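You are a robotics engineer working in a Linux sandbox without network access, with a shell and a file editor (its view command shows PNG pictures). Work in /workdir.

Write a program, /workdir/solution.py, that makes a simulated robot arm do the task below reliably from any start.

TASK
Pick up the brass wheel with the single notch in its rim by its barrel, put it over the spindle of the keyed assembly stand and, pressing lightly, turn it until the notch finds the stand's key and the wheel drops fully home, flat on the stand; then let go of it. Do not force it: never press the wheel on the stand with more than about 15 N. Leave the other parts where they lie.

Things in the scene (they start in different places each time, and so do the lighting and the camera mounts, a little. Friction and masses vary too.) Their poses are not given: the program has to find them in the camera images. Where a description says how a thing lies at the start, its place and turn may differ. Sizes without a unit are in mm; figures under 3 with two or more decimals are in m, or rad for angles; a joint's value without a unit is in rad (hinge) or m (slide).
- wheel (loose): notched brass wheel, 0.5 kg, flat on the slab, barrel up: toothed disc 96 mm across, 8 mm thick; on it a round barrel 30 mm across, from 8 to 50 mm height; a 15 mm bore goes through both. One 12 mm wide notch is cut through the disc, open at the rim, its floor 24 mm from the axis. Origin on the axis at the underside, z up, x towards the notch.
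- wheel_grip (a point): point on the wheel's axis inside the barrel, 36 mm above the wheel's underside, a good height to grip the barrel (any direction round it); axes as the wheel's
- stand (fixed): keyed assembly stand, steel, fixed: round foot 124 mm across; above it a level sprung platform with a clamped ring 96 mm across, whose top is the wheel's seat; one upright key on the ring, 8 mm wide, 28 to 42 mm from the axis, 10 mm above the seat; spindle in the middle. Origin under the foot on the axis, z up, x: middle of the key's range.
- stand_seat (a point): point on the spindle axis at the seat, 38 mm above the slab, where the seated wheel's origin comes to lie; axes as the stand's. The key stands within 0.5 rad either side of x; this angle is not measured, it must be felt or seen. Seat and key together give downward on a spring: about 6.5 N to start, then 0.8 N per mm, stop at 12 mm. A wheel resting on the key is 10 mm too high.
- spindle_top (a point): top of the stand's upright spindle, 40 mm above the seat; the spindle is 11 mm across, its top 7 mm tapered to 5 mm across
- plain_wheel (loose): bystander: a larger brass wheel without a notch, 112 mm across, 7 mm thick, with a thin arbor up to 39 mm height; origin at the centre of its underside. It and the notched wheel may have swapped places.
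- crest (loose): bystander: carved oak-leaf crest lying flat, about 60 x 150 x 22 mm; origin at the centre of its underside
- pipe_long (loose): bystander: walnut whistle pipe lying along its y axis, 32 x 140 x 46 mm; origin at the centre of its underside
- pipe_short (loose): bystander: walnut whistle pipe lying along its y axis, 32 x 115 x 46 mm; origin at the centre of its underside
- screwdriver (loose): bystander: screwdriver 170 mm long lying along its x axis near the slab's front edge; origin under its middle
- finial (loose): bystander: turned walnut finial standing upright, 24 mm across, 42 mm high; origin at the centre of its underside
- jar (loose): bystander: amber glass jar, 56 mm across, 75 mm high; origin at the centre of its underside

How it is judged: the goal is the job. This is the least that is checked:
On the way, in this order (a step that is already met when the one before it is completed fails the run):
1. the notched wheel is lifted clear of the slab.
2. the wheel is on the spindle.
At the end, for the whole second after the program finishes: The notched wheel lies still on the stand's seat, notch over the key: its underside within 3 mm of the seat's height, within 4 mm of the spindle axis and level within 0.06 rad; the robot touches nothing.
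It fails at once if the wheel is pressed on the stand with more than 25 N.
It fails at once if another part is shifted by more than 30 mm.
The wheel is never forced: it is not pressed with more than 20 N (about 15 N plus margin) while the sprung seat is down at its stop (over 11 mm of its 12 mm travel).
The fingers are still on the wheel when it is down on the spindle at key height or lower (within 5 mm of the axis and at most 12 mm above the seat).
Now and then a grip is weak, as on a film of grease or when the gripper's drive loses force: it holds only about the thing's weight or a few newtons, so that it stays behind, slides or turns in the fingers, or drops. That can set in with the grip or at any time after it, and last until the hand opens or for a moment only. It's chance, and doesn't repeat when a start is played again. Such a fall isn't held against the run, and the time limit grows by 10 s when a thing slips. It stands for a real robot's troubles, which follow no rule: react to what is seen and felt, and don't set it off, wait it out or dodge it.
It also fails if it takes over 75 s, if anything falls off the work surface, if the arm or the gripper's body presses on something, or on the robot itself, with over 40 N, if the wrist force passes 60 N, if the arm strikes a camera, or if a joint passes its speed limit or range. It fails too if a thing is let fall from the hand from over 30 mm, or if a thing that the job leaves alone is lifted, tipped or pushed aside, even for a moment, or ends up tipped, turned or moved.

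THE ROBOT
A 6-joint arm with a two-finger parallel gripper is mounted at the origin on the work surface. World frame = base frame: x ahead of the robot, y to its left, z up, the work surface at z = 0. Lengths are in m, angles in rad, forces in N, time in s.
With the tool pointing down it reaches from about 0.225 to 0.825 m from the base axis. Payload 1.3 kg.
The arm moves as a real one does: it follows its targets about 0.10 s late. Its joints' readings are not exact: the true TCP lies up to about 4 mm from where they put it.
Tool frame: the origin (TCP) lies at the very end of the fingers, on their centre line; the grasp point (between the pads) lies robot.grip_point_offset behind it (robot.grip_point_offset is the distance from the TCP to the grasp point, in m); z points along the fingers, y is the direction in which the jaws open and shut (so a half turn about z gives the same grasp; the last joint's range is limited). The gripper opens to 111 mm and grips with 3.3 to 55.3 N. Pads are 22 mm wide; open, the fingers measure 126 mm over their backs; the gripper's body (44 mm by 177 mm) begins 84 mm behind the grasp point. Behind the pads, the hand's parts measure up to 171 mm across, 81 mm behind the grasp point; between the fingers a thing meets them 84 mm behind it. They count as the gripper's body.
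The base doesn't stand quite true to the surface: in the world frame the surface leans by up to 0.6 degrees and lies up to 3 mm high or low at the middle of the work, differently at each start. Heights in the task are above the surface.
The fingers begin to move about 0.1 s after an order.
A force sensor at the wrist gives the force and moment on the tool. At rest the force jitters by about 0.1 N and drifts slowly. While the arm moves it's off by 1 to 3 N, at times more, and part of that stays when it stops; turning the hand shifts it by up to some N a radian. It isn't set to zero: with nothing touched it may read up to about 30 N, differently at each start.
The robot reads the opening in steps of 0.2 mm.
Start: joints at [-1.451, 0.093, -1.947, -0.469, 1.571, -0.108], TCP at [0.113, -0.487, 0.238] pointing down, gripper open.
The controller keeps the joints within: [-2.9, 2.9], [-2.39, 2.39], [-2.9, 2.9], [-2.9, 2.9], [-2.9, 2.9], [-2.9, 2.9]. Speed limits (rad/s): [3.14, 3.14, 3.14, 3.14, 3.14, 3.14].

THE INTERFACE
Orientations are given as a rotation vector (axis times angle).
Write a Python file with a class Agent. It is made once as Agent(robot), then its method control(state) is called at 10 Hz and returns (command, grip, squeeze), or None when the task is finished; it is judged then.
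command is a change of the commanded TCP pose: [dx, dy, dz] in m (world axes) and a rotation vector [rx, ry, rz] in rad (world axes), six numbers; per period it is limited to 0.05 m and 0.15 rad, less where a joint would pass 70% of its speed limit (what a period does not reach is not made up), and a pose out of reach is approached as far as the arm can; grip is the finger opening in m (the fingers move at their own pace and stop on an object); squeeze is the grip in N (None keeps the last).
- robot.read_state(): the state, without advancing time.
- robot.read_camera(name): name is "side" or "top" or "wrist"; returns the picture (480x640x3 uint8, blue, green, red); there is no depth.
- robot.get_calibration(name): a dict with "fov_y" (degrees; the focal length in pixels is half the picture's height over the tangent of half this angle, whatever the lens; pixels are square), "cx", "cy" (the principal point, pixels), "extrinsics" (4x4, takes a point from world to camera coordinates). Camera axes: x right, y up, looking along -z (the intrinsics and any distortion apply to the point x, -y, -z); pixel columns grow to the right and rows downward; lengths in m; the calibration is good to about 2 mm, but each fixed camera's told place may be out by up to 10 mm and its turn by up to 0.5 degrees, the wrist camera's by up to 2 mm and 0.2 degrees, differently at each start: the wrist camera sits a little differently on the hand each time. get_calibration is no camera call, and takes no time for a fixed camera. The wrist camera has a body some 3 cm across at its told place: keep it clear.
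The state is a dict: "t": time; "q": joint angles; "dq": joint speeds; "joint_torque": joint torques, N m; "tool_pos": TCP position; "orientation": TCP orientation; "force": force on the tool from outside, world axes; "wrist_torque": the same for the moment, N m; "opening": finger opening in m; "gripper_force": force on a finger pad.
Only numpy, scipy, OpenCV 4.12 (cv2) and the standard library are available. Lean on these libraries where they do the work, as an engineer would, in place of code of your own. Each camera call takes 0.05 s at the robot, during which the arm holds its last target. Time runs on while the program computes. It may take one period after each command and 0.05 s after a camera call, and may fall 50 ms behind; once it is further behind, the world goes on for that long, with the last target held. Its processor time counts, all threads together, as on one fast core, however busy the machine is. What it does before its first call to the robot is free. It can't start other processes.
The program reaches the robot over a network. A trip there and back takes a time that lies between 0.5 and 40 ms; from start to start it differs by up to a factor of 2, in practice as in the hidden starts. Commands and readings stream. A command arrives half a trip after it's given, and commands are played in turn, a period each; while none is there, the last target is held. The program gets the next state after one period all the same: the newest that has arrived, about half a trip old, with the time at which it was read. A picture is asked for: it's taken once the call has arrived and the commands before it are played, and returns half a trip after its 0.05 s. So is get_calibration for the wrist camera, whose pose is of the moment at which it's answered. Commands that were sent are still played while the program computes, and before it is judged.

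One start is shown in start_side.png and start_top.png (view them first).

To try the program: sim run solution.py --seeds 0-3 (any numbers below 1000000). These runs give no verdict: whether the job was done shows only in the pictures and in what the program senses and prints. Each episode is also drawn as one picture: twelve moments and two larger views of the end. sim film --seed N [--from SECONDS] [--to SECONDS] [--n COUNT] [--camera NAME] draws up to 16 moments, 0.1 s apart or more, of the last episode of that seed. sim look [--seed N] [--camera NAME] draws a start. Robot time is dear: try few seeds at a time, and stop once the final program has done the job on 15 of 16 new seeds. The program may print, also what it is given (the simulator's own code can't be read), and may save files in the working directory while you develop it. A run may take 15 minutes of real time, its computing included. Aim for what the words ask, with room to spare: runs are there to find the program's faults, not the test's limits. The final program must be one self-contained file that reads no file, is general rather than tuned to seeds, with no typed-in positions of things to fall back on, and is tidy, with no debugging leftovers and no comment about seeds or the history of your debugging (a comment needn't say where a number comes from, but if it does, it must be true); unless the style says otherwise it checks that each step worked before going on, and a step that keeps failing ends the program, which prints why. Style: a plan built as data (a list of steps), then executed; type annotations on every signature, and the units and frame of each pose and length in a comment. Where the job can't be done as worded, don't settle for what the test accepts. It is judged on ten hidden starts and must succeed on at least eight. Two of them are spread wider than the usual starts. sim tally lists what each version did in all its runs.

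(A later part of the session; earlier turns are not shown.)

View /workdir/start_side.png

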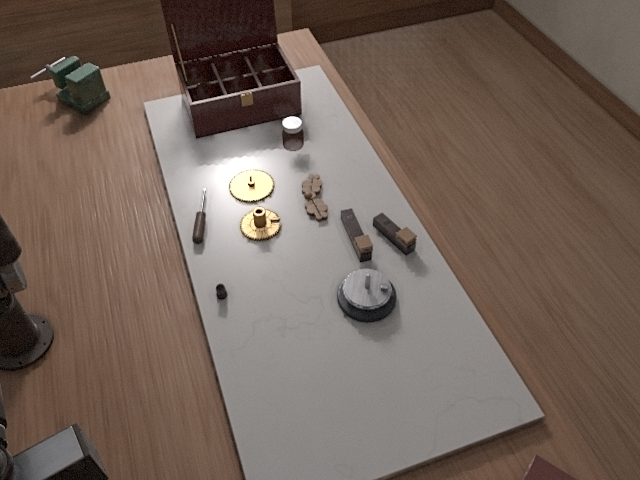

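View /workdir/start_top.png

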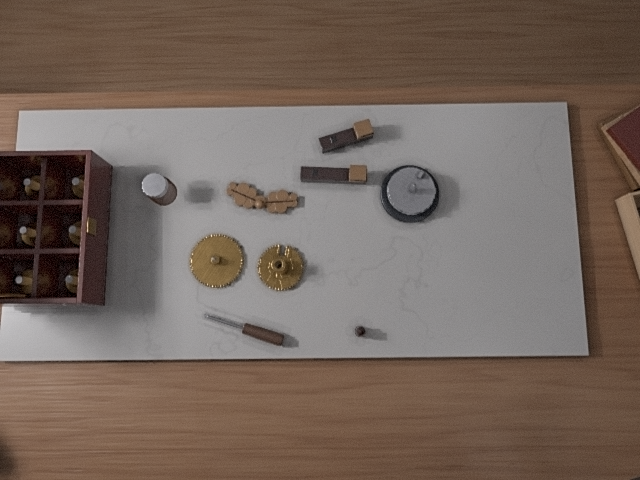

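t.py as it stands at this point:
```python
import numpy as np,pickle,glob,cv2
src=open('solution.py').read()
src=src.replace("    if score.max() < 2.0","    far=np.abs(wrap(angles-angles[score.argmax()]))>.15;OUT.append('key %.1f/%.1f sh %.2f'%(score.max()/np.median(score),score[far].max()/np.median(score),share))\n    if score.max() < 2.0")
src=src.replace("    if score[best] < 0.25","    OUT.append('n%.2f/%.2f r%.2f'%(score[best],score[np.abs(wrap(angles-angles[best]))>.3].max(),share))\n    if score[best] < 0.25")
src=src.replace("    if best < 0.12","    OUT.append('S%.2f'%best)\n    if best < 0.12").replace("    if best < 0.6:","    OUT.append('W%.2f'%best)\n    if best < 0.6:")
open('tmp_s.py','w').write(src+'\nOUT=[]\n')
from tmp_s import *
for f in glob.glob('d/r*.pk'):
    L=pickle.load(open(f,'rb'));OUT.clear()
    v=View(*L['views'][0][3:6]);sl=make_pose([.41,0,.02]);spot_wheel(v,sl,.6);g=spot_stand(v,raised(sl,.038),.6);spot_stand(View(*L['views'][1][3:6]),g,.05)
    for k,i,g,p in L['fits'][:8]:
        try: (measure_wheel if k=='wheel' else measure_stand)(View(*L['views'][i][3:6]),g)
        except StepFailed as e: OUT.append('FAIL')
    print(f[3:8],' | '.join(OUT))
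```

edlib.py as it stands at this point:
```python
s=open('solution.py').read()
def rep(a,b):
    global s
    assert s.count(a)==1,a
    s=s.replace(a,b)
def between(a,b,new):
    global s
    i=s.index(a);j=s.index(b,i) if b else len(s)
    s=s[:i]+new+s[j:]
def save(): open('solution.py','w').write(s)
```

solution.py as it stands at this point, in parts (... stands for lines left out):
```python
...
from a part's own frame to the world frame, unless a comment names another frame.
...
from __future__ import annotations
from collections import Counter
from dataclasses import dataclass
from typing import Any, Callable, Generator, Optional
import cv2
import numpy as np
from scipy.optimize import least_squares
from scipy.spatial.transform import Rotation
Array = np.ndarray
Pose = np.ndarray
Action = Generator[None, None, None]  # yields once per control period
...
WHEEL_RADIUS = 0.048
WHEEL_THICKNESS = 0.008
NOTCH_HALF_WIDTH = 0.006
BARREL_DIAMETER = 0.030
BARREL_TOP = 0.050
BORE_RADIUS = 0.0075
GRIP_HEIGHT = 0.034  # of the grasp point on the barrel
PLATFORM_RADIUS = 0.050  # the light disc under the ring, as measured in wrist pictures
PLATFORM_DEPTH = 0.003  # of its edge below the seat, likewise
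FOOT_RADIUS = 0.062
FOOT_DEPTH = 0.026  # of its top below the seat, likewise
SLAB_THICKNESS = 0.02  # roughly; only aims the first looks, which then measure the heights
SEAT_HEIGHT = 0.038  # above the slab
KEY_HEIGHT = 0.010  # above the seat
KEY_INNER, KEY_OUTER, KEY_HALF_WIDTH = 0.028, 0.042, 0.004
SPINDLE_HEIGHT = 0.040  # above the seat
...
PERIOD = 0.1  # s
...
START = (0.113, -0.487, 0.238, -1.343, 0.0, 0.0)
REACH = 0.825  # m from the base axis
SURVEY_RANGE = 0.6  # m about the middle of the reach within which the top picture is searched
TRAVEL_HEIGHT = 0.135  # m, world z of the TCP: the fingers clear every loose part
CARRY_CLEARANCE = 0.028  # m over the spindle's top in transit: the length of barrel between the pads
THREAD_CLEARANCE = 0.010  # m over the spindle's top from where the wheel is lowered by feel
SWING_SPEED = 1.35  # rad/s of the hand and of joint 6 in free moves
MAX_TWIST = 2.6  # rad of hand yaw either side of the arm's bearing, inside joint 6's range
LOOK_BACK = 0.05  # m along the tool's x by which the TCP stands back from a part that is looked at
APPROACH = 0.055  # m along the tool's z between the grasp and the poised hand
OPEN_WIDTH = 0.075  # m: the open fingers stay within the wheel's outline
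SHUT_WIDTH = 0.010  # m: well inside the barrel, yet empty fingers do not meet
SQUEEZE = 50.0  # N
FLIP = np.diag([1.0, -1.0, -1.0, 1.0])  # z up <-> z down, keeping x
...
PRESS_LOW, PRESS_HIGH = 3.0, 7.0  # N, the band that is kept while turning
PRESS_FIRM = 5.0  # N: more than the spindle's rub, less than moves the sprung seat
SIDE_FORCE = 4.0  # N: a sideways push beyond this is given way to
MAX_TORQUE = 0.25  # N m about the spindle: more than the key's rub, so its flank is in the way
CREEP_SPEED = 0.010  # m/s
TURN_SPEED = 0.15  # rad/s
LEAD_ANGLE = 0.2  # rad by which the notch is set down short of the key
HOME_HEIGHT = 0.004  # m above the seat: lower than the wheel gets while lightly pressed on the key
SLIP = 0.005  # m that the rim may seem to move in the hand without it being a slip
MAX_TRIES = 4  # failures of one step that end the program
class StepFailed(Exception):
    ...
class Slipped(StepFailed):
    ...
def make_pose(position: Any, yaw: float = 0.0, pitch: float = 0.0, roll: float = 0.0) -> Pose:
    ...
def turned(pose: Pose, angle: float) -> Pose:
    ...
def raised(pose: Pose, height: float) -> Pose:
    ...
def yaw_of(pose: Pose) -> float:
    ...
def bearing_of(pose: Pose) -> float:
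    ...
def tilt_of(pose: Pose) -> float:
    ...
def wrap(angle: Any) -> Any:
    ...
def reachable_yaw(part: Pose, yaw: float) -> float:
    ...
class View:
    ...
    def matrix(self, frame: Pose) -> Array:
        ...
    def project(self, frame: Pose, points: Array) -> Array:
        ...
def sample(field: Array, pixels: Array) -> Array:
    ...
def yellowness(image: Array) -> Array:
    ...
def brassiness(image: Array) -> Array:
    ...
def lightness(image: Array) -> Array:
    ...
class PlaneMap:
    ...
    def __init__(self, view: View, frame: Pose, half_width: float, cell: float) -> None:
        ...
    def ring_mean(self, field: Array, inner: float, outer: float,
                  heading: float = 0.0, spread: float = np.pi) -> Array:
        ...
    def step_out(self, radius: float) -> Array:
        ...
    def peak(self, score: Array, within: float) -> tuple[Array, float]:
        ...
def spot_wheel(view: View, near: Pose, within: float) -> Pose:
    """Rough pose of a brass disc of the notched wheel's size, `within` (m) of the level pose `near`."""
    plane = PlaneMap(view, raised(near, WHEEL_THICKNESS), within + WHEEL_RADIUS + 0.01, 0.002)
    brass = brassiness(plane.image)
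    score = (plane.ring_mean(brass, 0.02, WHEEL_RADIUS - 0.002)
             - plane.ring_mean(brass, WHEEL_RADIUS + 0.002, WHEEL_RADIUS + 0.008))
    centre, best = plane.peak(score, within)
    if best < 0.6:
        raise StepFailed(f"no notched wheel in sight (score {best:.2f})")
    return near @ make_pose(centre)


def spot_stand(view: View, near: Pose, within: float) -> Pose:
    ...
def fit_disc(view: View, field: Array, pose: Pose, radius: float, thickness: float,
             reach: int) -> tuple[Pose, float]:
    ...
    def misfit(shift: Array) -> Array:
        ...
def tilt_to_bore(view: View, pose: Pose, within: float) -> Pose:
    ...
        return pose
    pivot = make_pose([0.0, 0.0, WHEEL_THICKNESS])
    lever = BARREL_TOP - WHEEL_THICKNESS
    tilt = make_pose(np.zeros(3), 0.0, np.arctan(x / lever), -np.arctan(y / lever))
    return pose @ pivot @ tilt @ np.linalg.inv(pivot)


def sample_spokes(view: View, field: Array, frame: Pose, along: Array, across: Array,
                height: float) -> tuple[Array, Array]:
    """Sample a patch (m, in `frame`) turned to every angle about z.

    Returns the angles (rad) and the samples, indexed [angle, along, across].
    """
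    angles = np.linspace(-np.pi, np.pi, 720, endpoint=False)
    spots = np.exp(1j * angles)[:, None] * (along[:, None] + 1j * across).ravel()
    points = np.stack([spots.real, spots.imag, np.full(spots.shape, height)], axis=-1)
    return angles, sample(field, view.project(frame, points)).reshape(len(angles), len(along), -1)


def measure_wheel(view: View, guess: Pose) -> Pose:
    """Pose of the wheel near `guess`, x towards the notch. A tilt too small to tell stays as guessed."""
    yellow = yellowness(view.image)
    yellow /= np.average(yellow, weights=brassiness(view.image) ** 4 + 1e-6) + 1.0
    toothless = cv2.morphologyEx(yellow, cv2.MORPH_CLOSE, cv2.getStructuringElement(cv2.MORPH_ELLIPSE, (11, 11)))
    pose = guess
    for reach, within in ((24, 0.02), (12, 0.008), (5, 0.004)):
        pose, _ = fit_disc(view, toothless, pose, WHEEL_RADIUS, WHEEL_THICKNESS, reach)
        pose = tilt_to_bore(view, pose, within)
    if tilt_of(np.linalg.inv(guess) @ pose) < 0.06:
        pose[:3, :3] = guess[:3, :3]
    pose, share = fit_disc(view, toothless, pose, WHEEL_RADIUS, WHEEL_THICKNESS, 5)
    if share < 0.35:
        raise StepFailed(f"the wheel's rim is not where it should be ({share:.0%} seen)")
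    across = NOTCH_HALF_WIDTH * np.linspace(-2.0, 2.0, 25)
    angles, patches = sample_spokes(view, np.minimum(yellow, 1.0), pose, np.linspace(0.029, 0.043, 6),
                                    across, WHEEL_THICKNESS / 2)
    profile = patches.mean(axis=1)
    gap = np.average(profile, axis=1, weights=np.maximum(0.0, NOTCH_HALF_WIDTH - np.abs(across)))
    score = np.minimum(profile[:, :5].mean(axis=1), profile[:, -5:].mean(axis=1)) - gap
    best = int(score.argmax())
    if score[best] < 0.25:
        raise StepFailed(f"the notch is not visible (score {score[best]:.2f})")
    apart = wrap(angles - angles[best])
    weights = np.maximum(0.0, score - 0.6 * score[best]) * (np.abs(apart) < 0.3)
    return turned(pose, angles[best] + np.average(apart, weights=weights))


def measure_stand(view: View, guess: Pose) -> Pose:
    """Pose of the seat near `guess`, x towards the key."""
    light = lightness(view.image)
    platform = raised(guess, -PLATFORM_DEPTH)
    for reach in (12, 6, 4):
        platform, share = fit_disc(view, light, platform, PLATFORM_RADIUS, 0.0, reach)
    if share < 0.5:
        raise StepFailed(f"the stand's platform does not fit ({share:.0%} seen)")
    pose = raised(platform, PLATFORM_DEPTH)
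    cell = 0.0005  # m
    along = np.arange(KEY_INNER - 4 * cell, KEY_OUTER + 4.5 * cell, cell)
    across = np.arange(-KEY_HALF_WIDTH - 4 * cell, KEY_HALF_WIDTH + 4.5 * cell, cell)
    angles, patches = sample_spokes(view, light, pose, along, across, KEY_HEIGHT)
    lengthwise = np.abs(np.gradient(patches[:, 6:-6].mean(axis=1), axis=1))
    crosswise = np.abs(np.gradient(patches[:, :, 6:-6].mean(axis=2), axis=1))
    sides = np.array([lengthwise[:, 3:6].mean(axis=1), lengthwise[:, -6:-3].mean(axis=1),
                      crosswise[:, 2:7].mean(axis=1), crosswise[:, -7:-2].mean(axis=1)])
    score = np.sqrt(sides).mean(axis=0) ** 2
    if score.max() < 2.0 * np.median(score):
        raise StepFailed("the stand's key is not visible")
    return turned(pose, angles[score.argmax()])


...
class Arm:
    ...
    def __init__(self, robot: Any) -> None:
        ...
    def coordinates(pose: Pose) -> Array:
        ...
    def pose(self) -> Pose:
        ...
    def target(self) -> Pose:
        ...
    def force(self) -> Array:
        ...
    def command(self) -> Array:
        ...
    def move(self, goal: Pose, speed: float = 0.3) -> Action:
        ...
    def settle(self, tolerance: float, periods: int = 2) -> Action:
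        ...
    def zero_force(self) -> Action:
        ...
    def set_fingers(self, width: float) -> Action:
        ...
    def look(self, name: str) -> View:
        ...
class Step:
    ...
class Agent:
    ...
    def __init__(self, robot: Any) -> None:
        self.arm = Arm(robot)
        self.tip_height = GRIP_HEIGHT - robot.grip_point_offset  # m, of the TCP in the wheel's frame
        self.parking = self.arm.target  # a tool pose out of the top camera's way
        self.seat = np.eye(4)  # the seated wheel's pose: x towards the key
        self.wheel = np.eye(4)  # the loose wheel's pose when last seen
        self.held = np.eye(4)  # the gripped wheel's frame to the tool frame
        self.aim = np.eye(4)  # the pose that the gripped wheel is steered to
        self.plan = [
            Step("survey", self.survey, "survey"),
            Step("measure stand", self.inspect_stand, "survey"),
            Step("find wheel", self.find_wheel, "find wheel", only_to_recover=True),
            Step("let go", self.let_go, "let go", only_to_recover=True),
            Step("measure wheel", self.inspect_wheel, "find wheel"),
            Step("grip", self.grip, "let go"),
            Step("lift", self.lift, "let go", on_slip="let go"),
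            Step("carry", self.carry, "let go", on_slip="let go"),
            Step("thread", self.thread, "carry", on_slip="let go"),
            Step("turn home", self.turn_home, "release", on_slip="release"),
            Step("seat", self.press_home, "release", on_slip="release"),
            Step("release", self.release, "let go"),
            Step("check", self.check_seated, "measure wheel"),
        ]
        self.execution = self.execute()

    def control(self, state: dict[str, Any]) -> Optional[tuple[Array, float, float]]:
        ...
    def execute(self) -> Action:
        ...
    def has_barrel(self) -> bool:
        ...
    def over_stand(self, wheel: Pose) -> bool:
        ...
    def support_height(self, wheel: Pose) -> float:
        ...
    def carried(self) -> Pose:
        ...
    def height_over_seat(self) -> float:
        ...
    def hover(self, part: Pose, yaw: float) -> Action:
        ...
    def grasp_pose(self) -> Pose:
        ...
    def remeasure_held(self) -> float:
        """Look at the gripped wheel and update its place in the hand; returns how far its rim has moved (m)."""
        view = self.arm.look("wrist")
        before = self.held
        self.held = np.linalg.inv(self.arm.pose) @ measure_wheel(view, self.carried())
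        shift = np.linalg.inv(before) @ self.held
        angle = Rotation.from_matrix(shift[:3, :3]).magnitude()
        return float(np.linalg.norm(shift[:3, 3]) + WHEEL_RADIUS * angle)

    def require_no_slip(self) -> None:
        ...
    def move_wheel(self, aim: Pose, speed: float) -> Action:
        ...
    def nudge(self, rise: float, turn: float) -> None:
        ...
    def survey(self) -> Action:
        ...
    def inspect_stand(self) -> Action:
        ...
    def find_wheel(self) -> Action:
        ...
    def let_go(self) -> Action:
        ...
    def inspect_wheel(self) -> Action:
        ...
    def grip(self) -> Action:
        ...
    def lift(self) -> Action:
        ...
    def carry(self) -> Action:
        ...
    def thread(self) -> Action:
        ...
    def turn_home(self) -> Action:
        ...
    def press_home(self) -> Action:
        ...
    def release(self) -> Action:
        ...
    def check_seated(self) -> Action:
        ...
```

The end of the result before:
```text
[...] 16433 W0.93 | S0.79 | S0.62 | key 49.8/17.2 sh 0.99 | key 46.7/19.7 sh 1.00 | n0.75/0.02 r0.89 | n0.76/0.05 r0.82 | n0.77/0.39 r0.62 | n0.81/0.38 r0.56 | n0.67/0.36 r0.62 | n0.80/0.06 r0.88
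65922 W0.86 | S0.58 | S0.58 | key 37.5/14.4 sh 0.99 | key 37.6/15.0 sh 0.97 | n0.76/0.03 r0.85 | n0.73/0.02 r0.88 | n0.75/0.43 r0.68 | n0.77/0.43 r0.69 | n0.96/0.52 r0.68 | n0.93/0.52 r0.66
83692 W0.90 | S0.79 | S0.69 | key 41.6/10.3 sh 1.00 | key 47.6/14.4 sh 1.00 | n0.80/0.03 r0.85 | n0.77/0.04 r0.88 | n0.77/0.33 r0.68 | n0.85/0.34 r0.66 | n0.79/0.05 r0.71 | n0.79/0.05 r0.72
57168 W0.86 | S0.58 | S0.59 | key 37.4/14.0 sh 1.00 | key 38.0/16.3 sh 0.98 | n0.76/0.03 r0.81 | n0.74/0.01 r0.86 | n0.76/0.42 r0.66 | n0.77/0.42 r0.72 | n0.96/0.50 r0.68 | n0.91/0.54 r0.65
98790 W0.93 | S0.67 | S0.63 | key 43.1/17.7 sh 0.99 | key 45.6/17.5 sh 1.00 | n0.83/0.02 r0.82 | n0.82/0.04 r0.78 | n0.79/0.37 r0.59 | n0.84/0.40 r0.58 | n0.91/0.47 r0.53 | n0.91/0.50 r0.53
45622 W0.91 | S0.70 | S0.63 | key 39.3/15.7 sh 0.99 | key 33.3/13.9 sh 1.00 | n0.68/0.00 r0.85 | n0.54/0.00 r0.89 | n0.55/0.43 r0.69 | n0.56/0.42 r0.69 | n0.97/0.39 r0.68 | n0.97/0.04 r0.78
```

```bash
cd /workdir; cat > t.py <<'E'
import numpy as np,pickle,glob,cv2
from solution import *
import solution as S
Ls=[pickle.load(open(f,'rb'))['views'][0] for f in sorted(glob.glob('d/r*.pk'))]
v=pickle.load(open('d/r6189.pk','rb'))['views'][0]
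ims=[v[3]]+[cv2.imread(l.split()[-1]) for l in open('lk.txt')]
def b2(image):
    green = cv2.GaussianBlur(image[..., 1], (0, 0), 0.8).astype(np.float32)
    return np.clip((yellowness(image) / (green + 10.0) - 0.08) / 0.2, 0.0, 1.0)
out=[]
for im in (ims[0],ims[7],ims[11],ims[18]):
    g=cv2.GaussianBlur(im[...,1],(0,0),.8).astype(np.float32);r=yellowness(im)/(g+10)
    out.append(np.hstack([im,cv2.cvtColor((brassiness(im)*255).astype(np.uint8),8),cv2.cvtColor(np.clip(r*600,0,255).astype(np.uint8),8)])[80:420])
cv2.imwrite('m.png',np.vstack(out))
im=v[3].astype(float)
print([cv2.blur(im,(7,7))[y,x] for x,y in((140,275),(283,312),(200,120),(250,200))])
E
python3 t.py
```

View /workdir/m.png

```text
[array([ 64.24489796,  88.97959184, 109.55102041]), array([ 68.75510204,  94.67346939, 115.6122449 ]), array([142.71428571, 141.02040816, 142.73469388]), array([70.79591837, 82.67346939, 98.97959184])]
```

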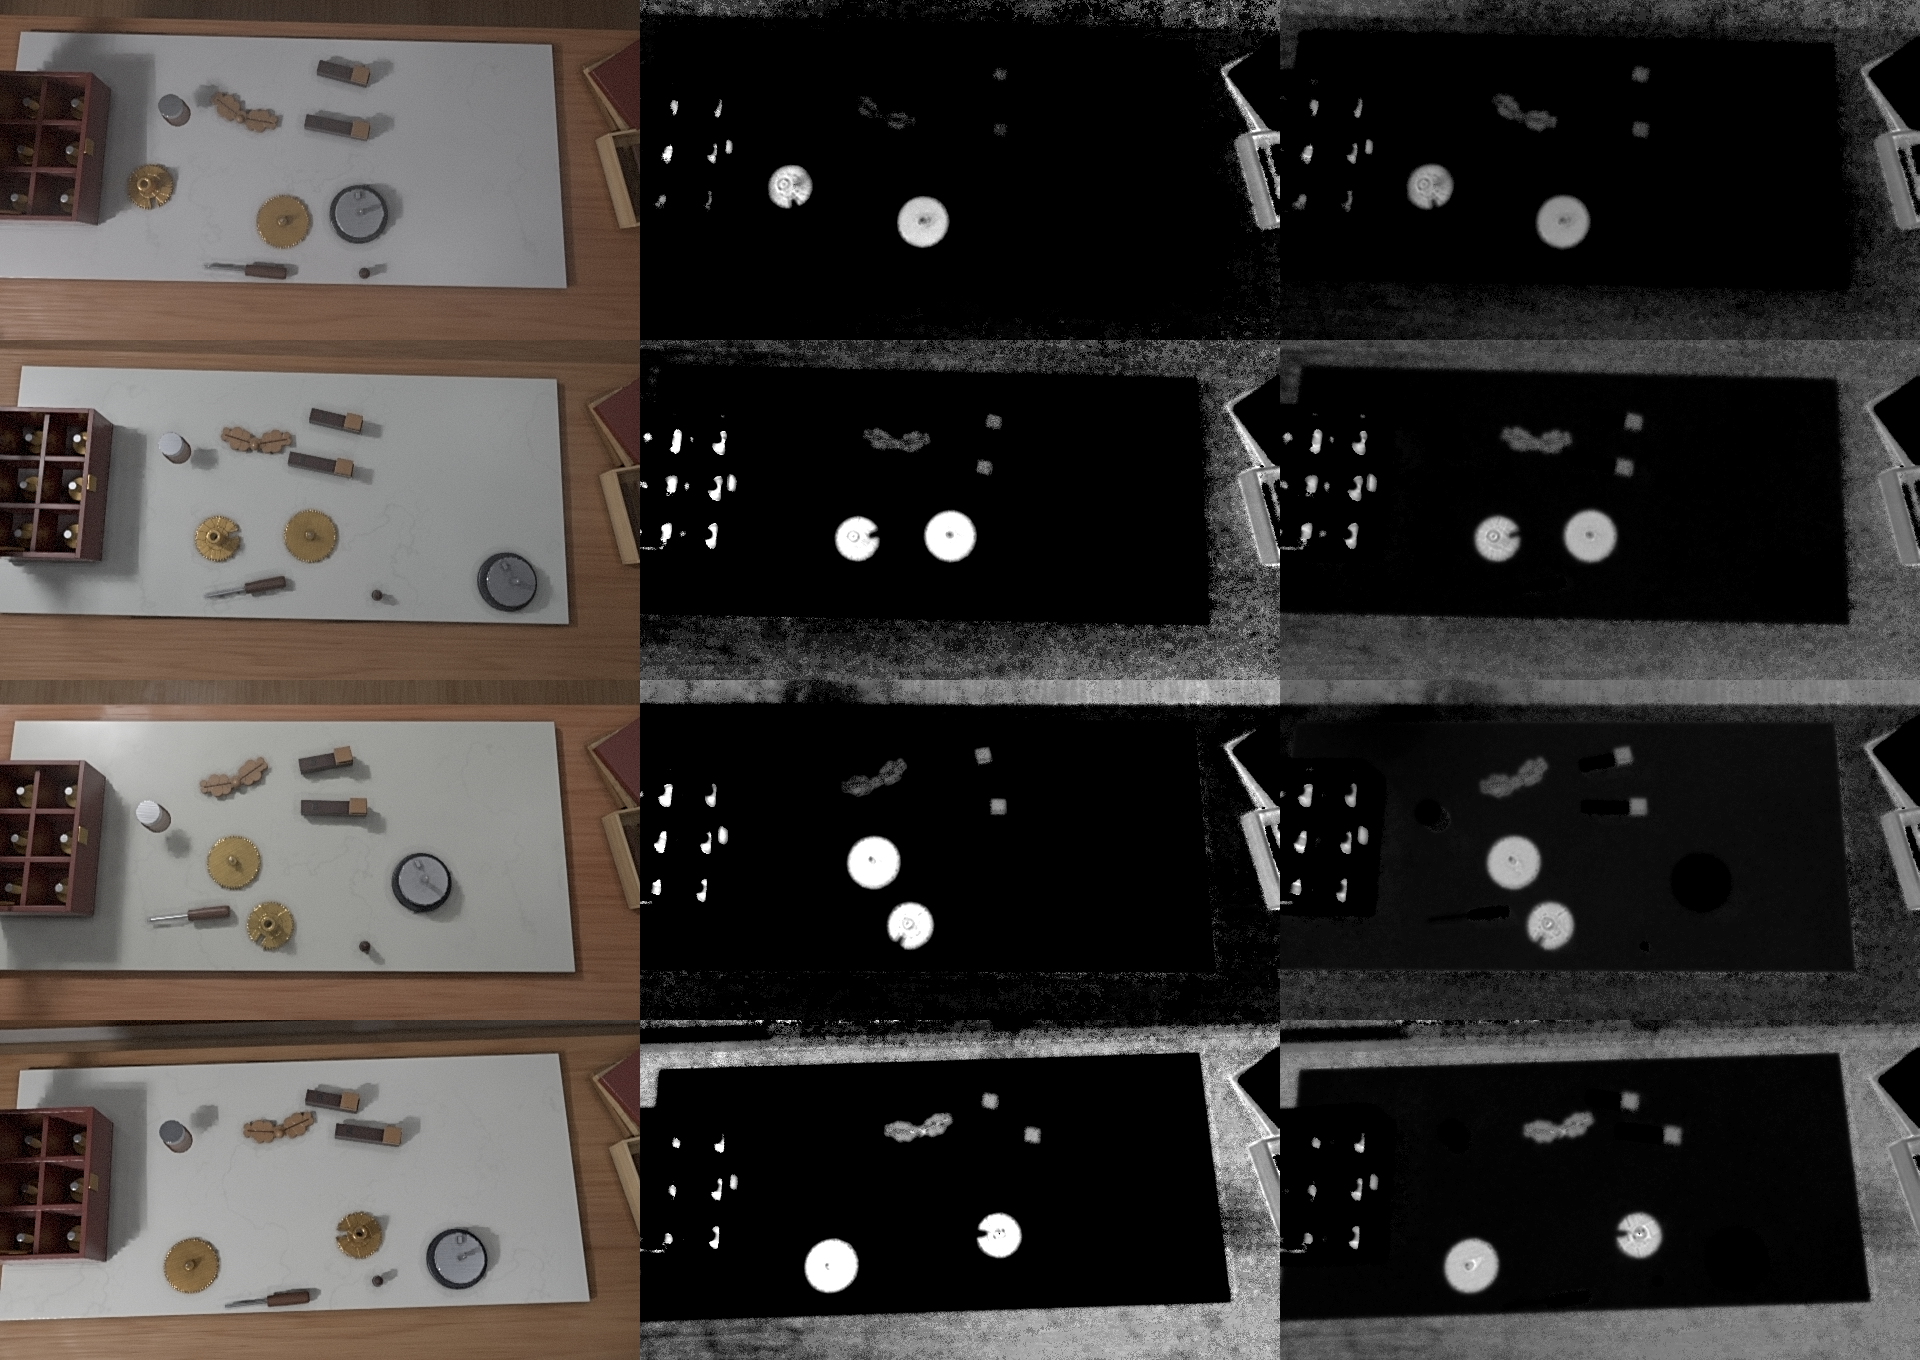

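```bash
cd /workdir; cat > ed.py <<'E'
from edlib import *
rep('''    brass = brassiness(plane.image)
    score''','''    brass = brassiness(plane.image)
    brass = (brass > 0.55 * plane.ring_mean(brass, 0.0, WHEEL_RADIUS).max()).astype(np.float32)
    score''')
rep('''def measure_wheel(view: View, guess: Pose) -> Pose:
    """Pose of the wheel near `guess`, x towards the notch. A tilt too small to tell stays as guessed."""
''','''def measure_wheel(view: View, guess: Pose, notch_within: float = np.pi) -> Pose:
    """Pose of the wheel near `guess`, x towards the notch, which is `notch_within` (rad) of the guess's x.

    A tilt too small to tell stays as guessed.
    """
''')
rep('''    best = int(score.argmax())
''','''    score[np.abs(angles) > notch_within] = 0.0
    best = int(score.argmax())
''')
rep('''        before = self.held
        self.held = np.linalg.inv(self.arm.pose) @ measure_wheel(view, self.carried())
''','''        before = self.held
        wheel = measure_wheel(view, self.carried(), notch_within=1.2)  # beyond that, a finger looks like a notch
        self.held = np.linalg.inv(self.arm.pose) @ wheel
''')
rep('''across: Array,
                height''','''across: Array,
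                  height''')
rep('''    toothless = cv2.morphologyEx(yellow, cv2.MORPH_CLOSE, cv2.getStructuringElement(cv2.MORPH_ELLIPSE, (11, 11)))
''','''    tooth_gap = cv2.getStructuringElement(cv2.MORPH_ELLIPSE, (11, 11))
    toothless = cv2.morphologyEx(yellow, cv2.MORPH_CLOSE, tooth_gap)
''')
rep('''    lengthwise = np.abs''','''    # The patch has a margin of 4 cells round the key's top; all four sides must show an edge.
    lengthwise = np.abs''')
rep('score.max() < 2.0 * np.median','score.max() < 5.0 * np.median')
save()
E
python3 ed.py; sed -i 's/def measure_wheel(v,g,\*a)/def measure_wheel(v,g,*a,**k)/; s/_mw(v,g,\*a)/_mw(v,g,*a,**k)/' wrap.txt
cat > t.py <<'E'
import numpy as np,pickle,glob,cv2
from solution import *
_p=PlaneMap.peak;O=[]
def pk(s,x,w):
    r=_p(s,x,w);y=x.copy();cv2.circle(y,tuple(np.round((r[0][:2]+s.half_width)/s.cell).astype(int)),20,-9,-1);O.append('%.2f/%.2f'%(r[1],_p(s,y,w)[1]));return r
PlaneMap.peak=pk
for f in glob.glob('d/r*.pk'):
    L=pickle.load(open(f,'rb'));O.clear()
    g=spot_wheel(View(*L['views'][0][3:6]),make_pose([.41,0,.02]),.6)
    w=[v for v in L['views'] if v[1]=='measure wheel'];g2=spot_wheel(View(*w[0][3:6]),g,.15)
    st=[x[3] for x in L['fits'] if x[0]=='stand'][-1]
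    for v in w[2::2][:2]:
        if np.linalg.norm(v[6][:2,3]-st[:2,3])<.07:
            try: spot_wheel(View(*v[3:6]),st,.04)
            except StepFailed as e: O.append('X')
    print(f,O,(g2-g)[:2,3].round(3))
E
python3 t.py
```

```text
d/r13689.pk ['0.97/0.48', '0.97/0.58'] [ 0.006 -0.004]
d/r45372.pk ['0.97/0.49', '0.97/0.15', '0.95/-9.00', '0.93/-9.00'] [-0.01  0.  ]
d/r12121.pk ['0.92/0.52', '0.96/0.51', '0.96/0.16', '0.96/-9.00'] [ 0.01 -0.01]
d/r1042.pk ['0.93/0.50', '0.96/0.15', '0.00/0.00', 'X'] [0.002 0.006]
d/r58929.pk ['0.91/0.48', '0.97/0.15', '0.97/-9.00', '0.96/0.16'] [ 0.002 -0.004]
d/r26643.pk ['0.95/0.48', '0.96/0.17'] [-0.008 -0.004]
d/r74430.pk ['0.94/0.54', '0.97/0.41'] [-0.012 -0.01 ]
d/r40116.pk ['0.94/0.65', '0.96/0.32'] [0.004 0.   ]
d/r78740.pk ['0.96/0.49', '0.97/0.16'] [ 0.004 -0.01 ]
d/r6189.pk ['0.87/0.63', '0.96/0.15'] [0.004 0.014]
d/r81554.pk ['0.94/0.54', '0.97/0.40'] [-0.012 -0.01 ]
d/r79707.pk ['0.94/0.49', '0.96/0.17'] [0.    0.006]
d/r16433.pk ['0.96/0.50', '0.97/0.17'] [0.    0.004]
d/r65922.pk ['0.91/0.49', '0.97/0.57'] [ 0.    -0.002]
d/r83692.pk ['0.93/0.53', '0.96/0.16'] [ 0.004 -0.006]
d/r57168.pk ['0.91/0.49', '0.97/0.58', '0.92/0.17'] [ 0.    -0.002]
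d/r98790.pk ['0.95/0.50', '0.96/0.15'] [0.01 0.  ]
d/r45622.pk ['0.94/0.49', '0.97/0.15'] [0.004 0.   ]
```

```bash
cd /workdir; sim run solution.py --seeds 100-107
```

```text
seed 100: ran (30.71 s, 0.83 s of it while the program computed)
  peaks (forces smoothed over 0.04 s; joint_speed as a share of its limit): {'wrist_N': 6.25, 'joint_speed': 0.42}
  printed:
    29.3 s: the wheel is home.
seed 101: ran (27.76 s, 0.95 s of it while the program computed)
  peaks (forces smoothed over 0.04 s; joint_speed as a share of its limit): {'wrist_N': 8.77, 'joint_speed': 0.4}
  printed:
    26.4 s: the wheel is home.
seed 102: ran (28.37 s, 0.78 s of it while the program computed)
  peaks (forces smoothed over 0.04 s; joint_speed as a share of its limit): {'wrist_N': 7.95, 'joint_speed': 0.41}
  printed:
    27.0 s: the wheel is home.
seed 103: ran (28.32 s, 0.75 s of it while the program computed)
  peaks (forces smoothed over 0.04 s; joint_speed as a share of its limit): {'wrist_N': 6.75, 'joint_speed': 0.42}
  printed:
    26.9 s: the wheel is home.
seed 104: ran (25.77 s, 0.91 s of it while the program computed)
  peaks (forces smoothed over 0.04 s; joint_speed as a share of its limit): {'wrist_N': 7.39, 'joint_speed': 0.41}
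  printed:
    24.4 s: the wheel is home.
seed 105: ran (27.77 s, 0.79 s of it while the program computed)
  peaks (forces smoothed over 0.04 s; joint_speed as a share of its limit): {'wrist_N': 7.71, 'joint_speed': 0.43}
  printed:
    26.4 s: the wheel is home.
seed 106: ran (30.7 s, 0.83 s of it while the program computed)
  peaks (forces smoothed over 0.04 s; joint_speed as a share of its limit): {'wrist_N': 8.66, 'joint_speed': 0.44}
  printed:
    29.3 s: the wheel is home.
seed 107: ran (28.68 s, 0.88 s of it while the program computed)
  peaks (forces smoothed over 0.04 s; joint_speed as a share of its limit): {'wrist_N': 5.27, 'joint_speed': 0.44}
  printed:
    27.3 s: the wheel is home.
seed 100 drawn, picture: /workdir/pics/film_36_100.png
seed 101 drawn, picture: /workdir/pics/film_36_101.png
seed 102 drawn, picture: /workdir/pics/film_36_102.png
seed 103 drawn, picture: /workdir/pics/film_36_103.png
seed 104 drawn, picture: /workdir/pics/film_36_104.png
seed 105 drawn, picture: /workdir/pics/film_36_105.png
seed 106 drawn, picture: /workdir/pics/film_36_106.png
seed 107 drawn, picture: /workdir/pics/film_36_107.png
8 run
```

```bash
cd /workdir; sim run solution.py --seeds 108-115
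```

```text
seed 108: ran (29.82 s, 0.85 s of it while the program computed)
  peaks (forces smoothed over 0.04 s; joint_speed as a share of its limit): {'wrist_N': 8.49, 'joint_speed': 0.42}
  printed:
    28.4 s: the wheel is home.
seed 109: ran (28.44 s, 0.94 s of it while the program computed)
  peaks (forces smoothed over 0.04 s; joint_speed as a share of its limit): {'wrist_N': 7.99, 'joint_speed': 0.42}
  printed:
    27.1 s: the wheel is home.
seed 110: ran (30.53 s, 0.82 s of it while the program computed)
  peaks (forces smoothed over 0.04 s; joint_speed as a share of its limit): {'wrist_N': 10.59, 'joint_speed': 0.42}
  printed:
    29.1 s: the wheel is home.
seed 111: ran (26.73 s, 0.85 s of it while the program computed)
  peaks (forces smoothed over 0.04 s; joint_speed as a share of its limit): {'wrist_N': 7.45, 'joint_speed': 0.42}
  printed:
    25.3 s: the wheel is home.
seed 112: ran (31.17 s, 0.9 s of it while the program computed)
  peaks (forces smoothed over 0.04 s; joint_speed as a share of its limit): {'wrist_N': 6.44, 'joint_speed': 0.42}
  printed:
    29.8 s: the wheel is home.
seed 113: ran (28.41 s, 0.82 s of it while the program computed)
  peaks (forces smoothed over 0.04 s; joint_speed as a share of its limit): {'wrist_N': 7.85, 'joint_speed': 0.43}
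  printed:
    27.0 s: the wheel is home.
seed 114: ran (28.49 s, 0.89 s of it while the program computed)
  peaks (forces smoothed over 0.04 s; joint_speed as a share of its limit): {'wrist_N': 8.32, 'joint_speed': 0.4}
  printed:
    27.1 s: the wheel is home.
seed 115: ran (29.29 s, 0.88 s of it while the program computed)
  peaks (forces smoothed over 0.04 s; joint_speed as a share of its limit): {'wrist_N': 7.85, 'joint_speed': 0.42}
  printed:
    27.9 s: the wheel is home.
seed 108 drawn, picture: /workdir/pics/film_44_108.png
seed 109 drawn, picture: /workdir/pics/film_44_109.png
seed 110 drawn, picture: /workdir/pics/film_44_110.png
seed 111 drawn, picture: /workdir/pics/film_44_111.png
seed 112 drawn, picture: /workdir/pics/film_44_112.png
seed 113 drawn, picture: /workdir/pics/film_44_113.png
seed 114 drawn, picture: /workdir/pics/film_44_114.png
seed 115 drawn, picture: /workdir/pics/film_44_115.png
8 run
```

```bash
cd /workdir; python3 - <<'E'
import cv2,numpy as np,glob
E=[];B=[]
for s in range(100,116):
    im=cv2.imread(glob.glob(f'pics/film_*_{s}.png')[0])
    e=cv2.resize(im[760:1020,170:430],None,fx=1.6,fy=1.6,interpolation=cv2.INTER_CUBIC);cv2.putText(e,str(s),(5,25),0,.8,(0,0,255),2);E.append(e)
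    a=im[30:190,60:260];b=im[480:640,960:1160]
    B.append(cv2.resize(np.hstack([a,cv2.convertScaleAbs(cv2.absdiff(a,b),alpha=3)]),None,fx=1.2,fy=1.2))
cv2.imwrite('m.png',np.vstack([np.hstack(E[k:k+4]) for k in range(0,16,4)]))
cv2.imwrite('m2.png',np.vstack([np.hstack(B[k:k+4]) for k in range(0,16,4)]))
E
sim tally | tail -30; python3 - <<'E'
import ast
t=ast.parse(open('/workdir/solution.py').read())
print([f.name for f in ast.walk(t) if isinstance(f,ast.FunctionDef) and (f.returns is None or any(a.annotation is None and a.arg!='self' for a in f.args.args))])
n=[x.id for x in ast.walk(t) if isinstance(x,ast.Name)];print([x for x in set(n) if x.isupper() and n.count(x)<2])
E
```

View /workdir/m.png

View /workdir/m2.png

```text
versions 1-6: 13 runs
version 7, inj_9.py: 1 runs, on seeds 9; peak wrist force 6 N, highest fall 0 mm, largest shift of a thing to be left alone 0 mm
version 8, inj_3.py: 1 runs, on seeds 3; peak wrist force 7 N, highest fall 62 mm, largest shift of a thing to be left alone 0 mm
version 9, inj_10.py: 1 runs, on seeds 10; peak wrist force 16 N, highest fall 15 mm, largest shift of a thing to be left alone 0 mm
version 10, inj_10.py: 1 runs, on seeds 10; peak wrist force 16 N, highest fall 15 mm, largest shift of a thing to be left alone 0 mm
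version 11, inj_11.py: 1 runs, on seeds 11; peak wrist force 6 N, highest fall 0 mm, largest shift of a thing to be left alone 0 mm
version 12, inj_12.py: 1 runs, on seeds 12; peak wrist force 7 N, highest fall 79 mm, largest shift of a thing to be left alone 3 mm
version 13, inj_13.py: 1 runs, on seeds 13; peak wrist force 11 N, highest fall 0 mm, largest shift of a thing to be left alone 0 mm
version 14, dev.py: 3 runs, on seeds 10,13,34; peak wrist force 4 N, highest fall 0 mm, largest shift of a thing to be left alone 0 mm
version 15, dev.py: 3 runs, on seeds 10,13,34; peak wrist force 9 N, highest fall 0 mm, largest shift of a thing to be left alone 0 mm
version 16, inj_14.py: 1 runs, on seeds 14; peak wrist force 7 N, highest fall 2 mm, largest shift of a thing to be left alone 0 mm
version 17, inj_k.py: 1 runs, on seeds 15; peak wrist force 10 N, highest fall 0 mm, largest shift of a thing to be left alone 0 mm
version 18, solution.py as it stands: 16 runs, on seeds 100-115; peak wrist force 11 N, highest fall 0 mm, largest shift of a thing to be left alone 0 mm
[]
[]
```

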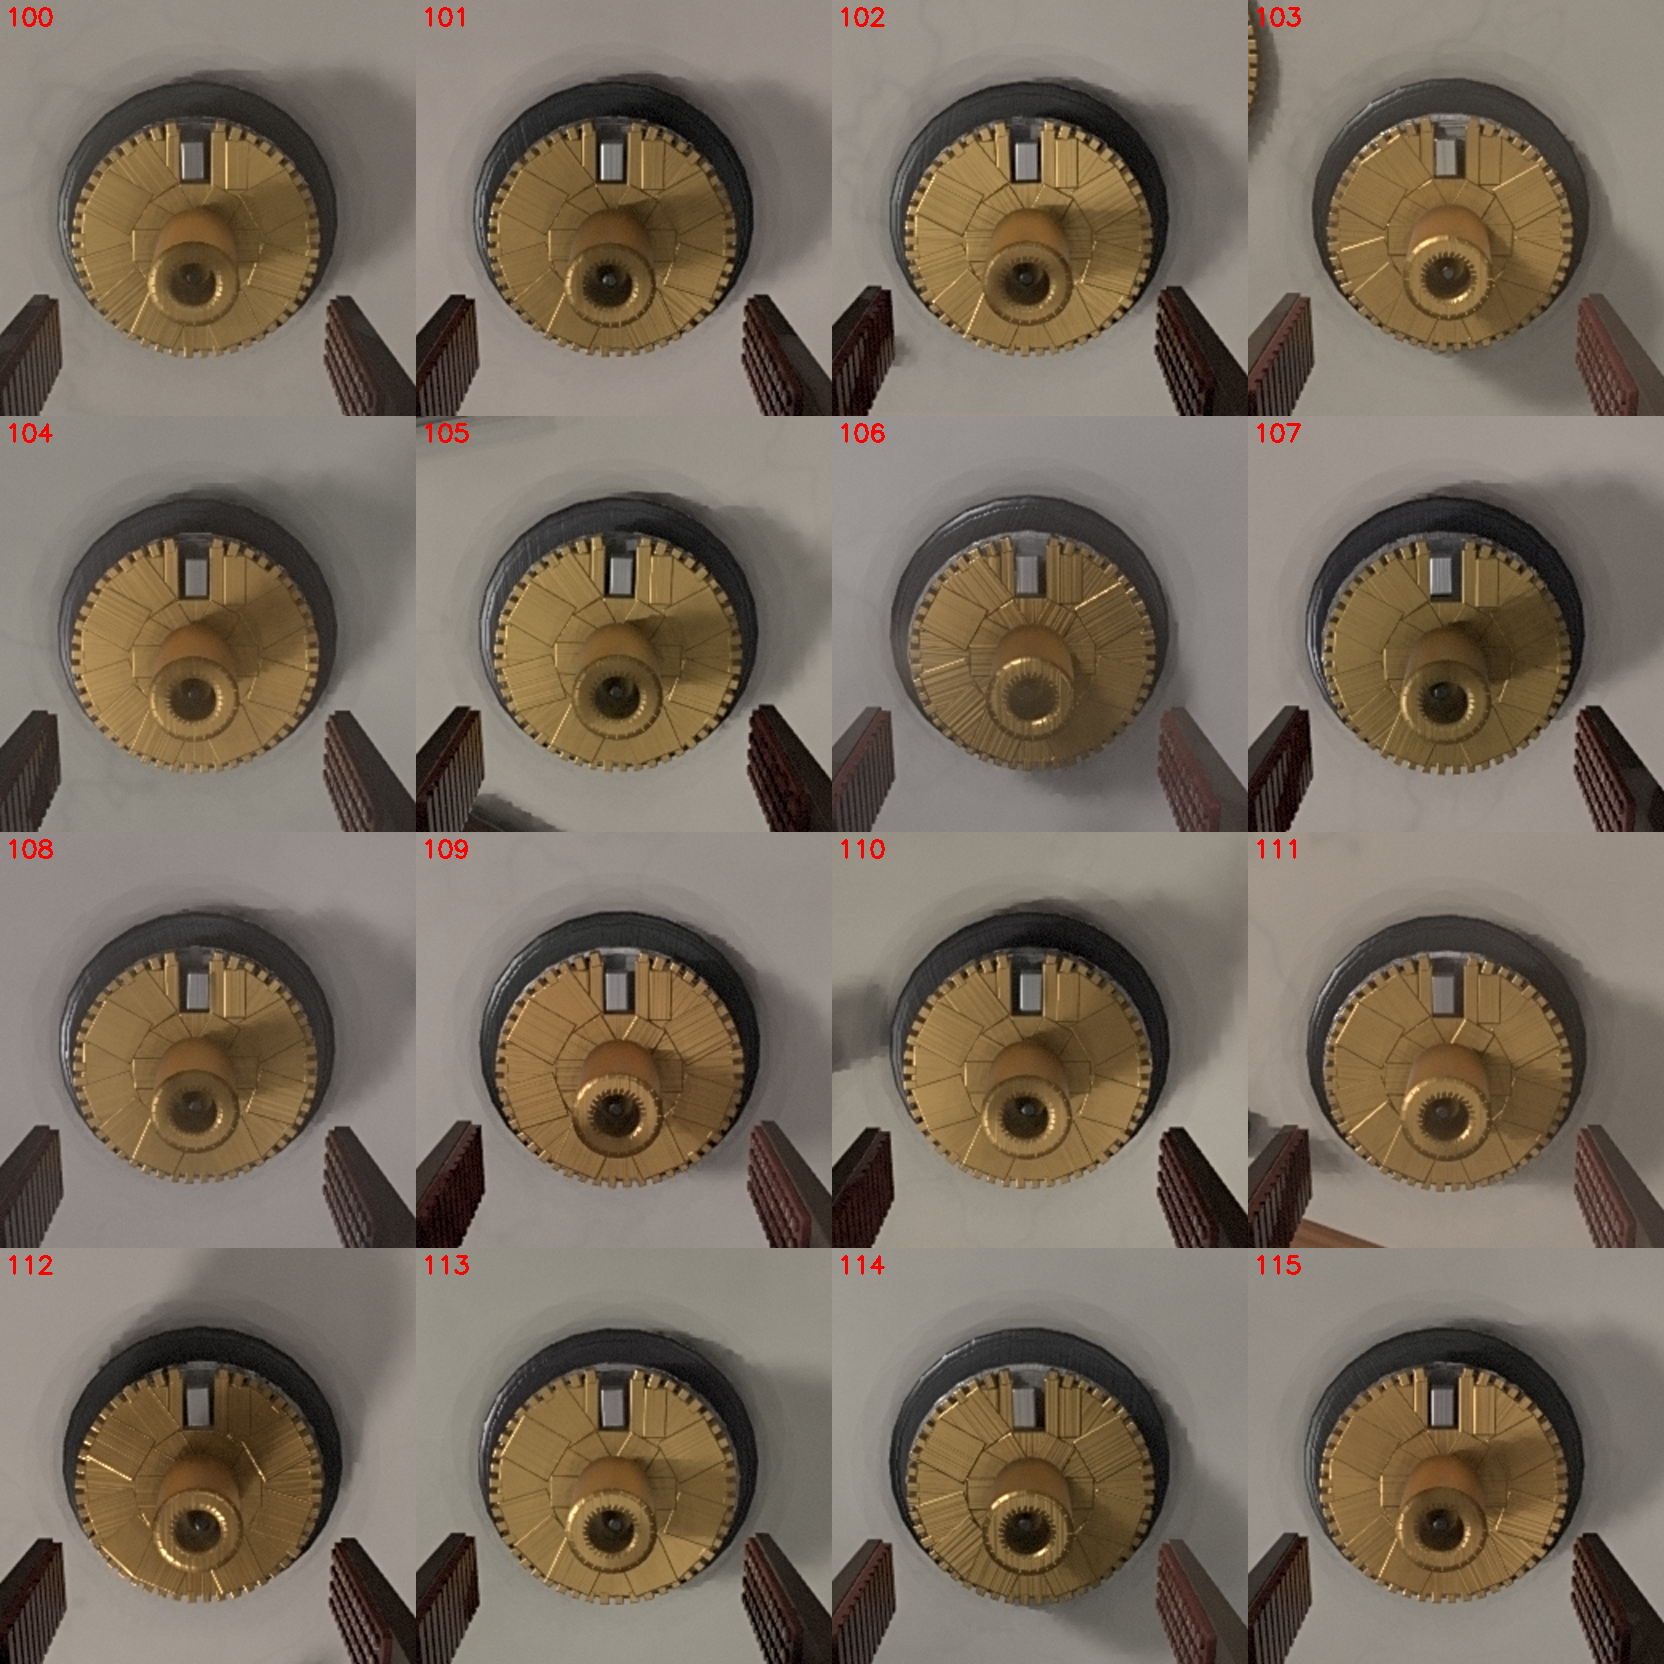

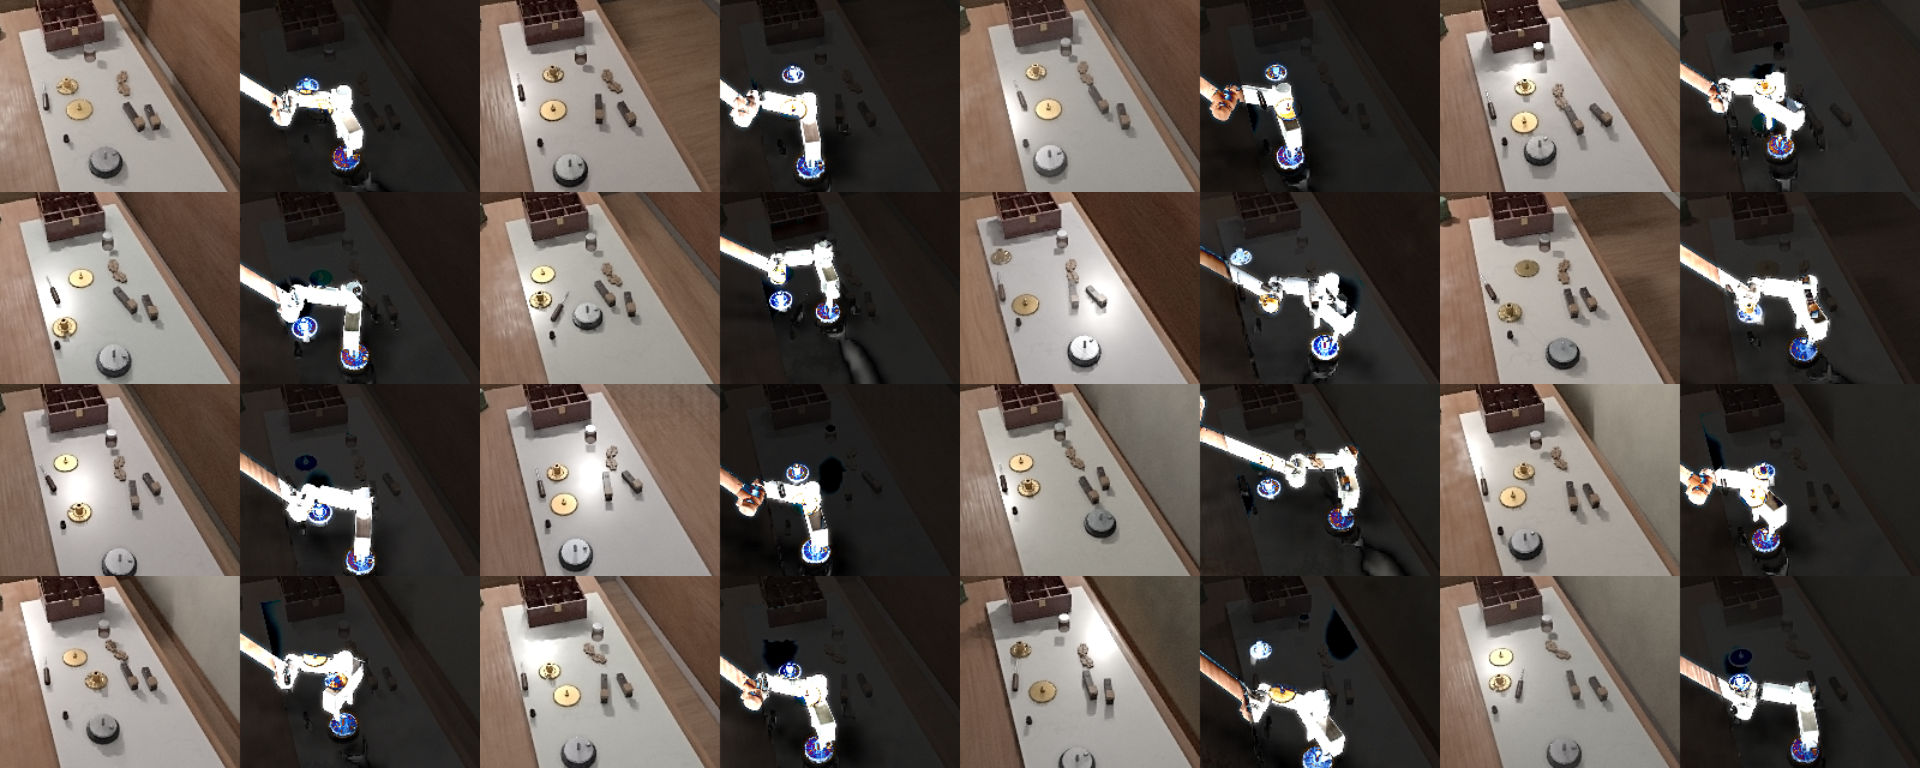

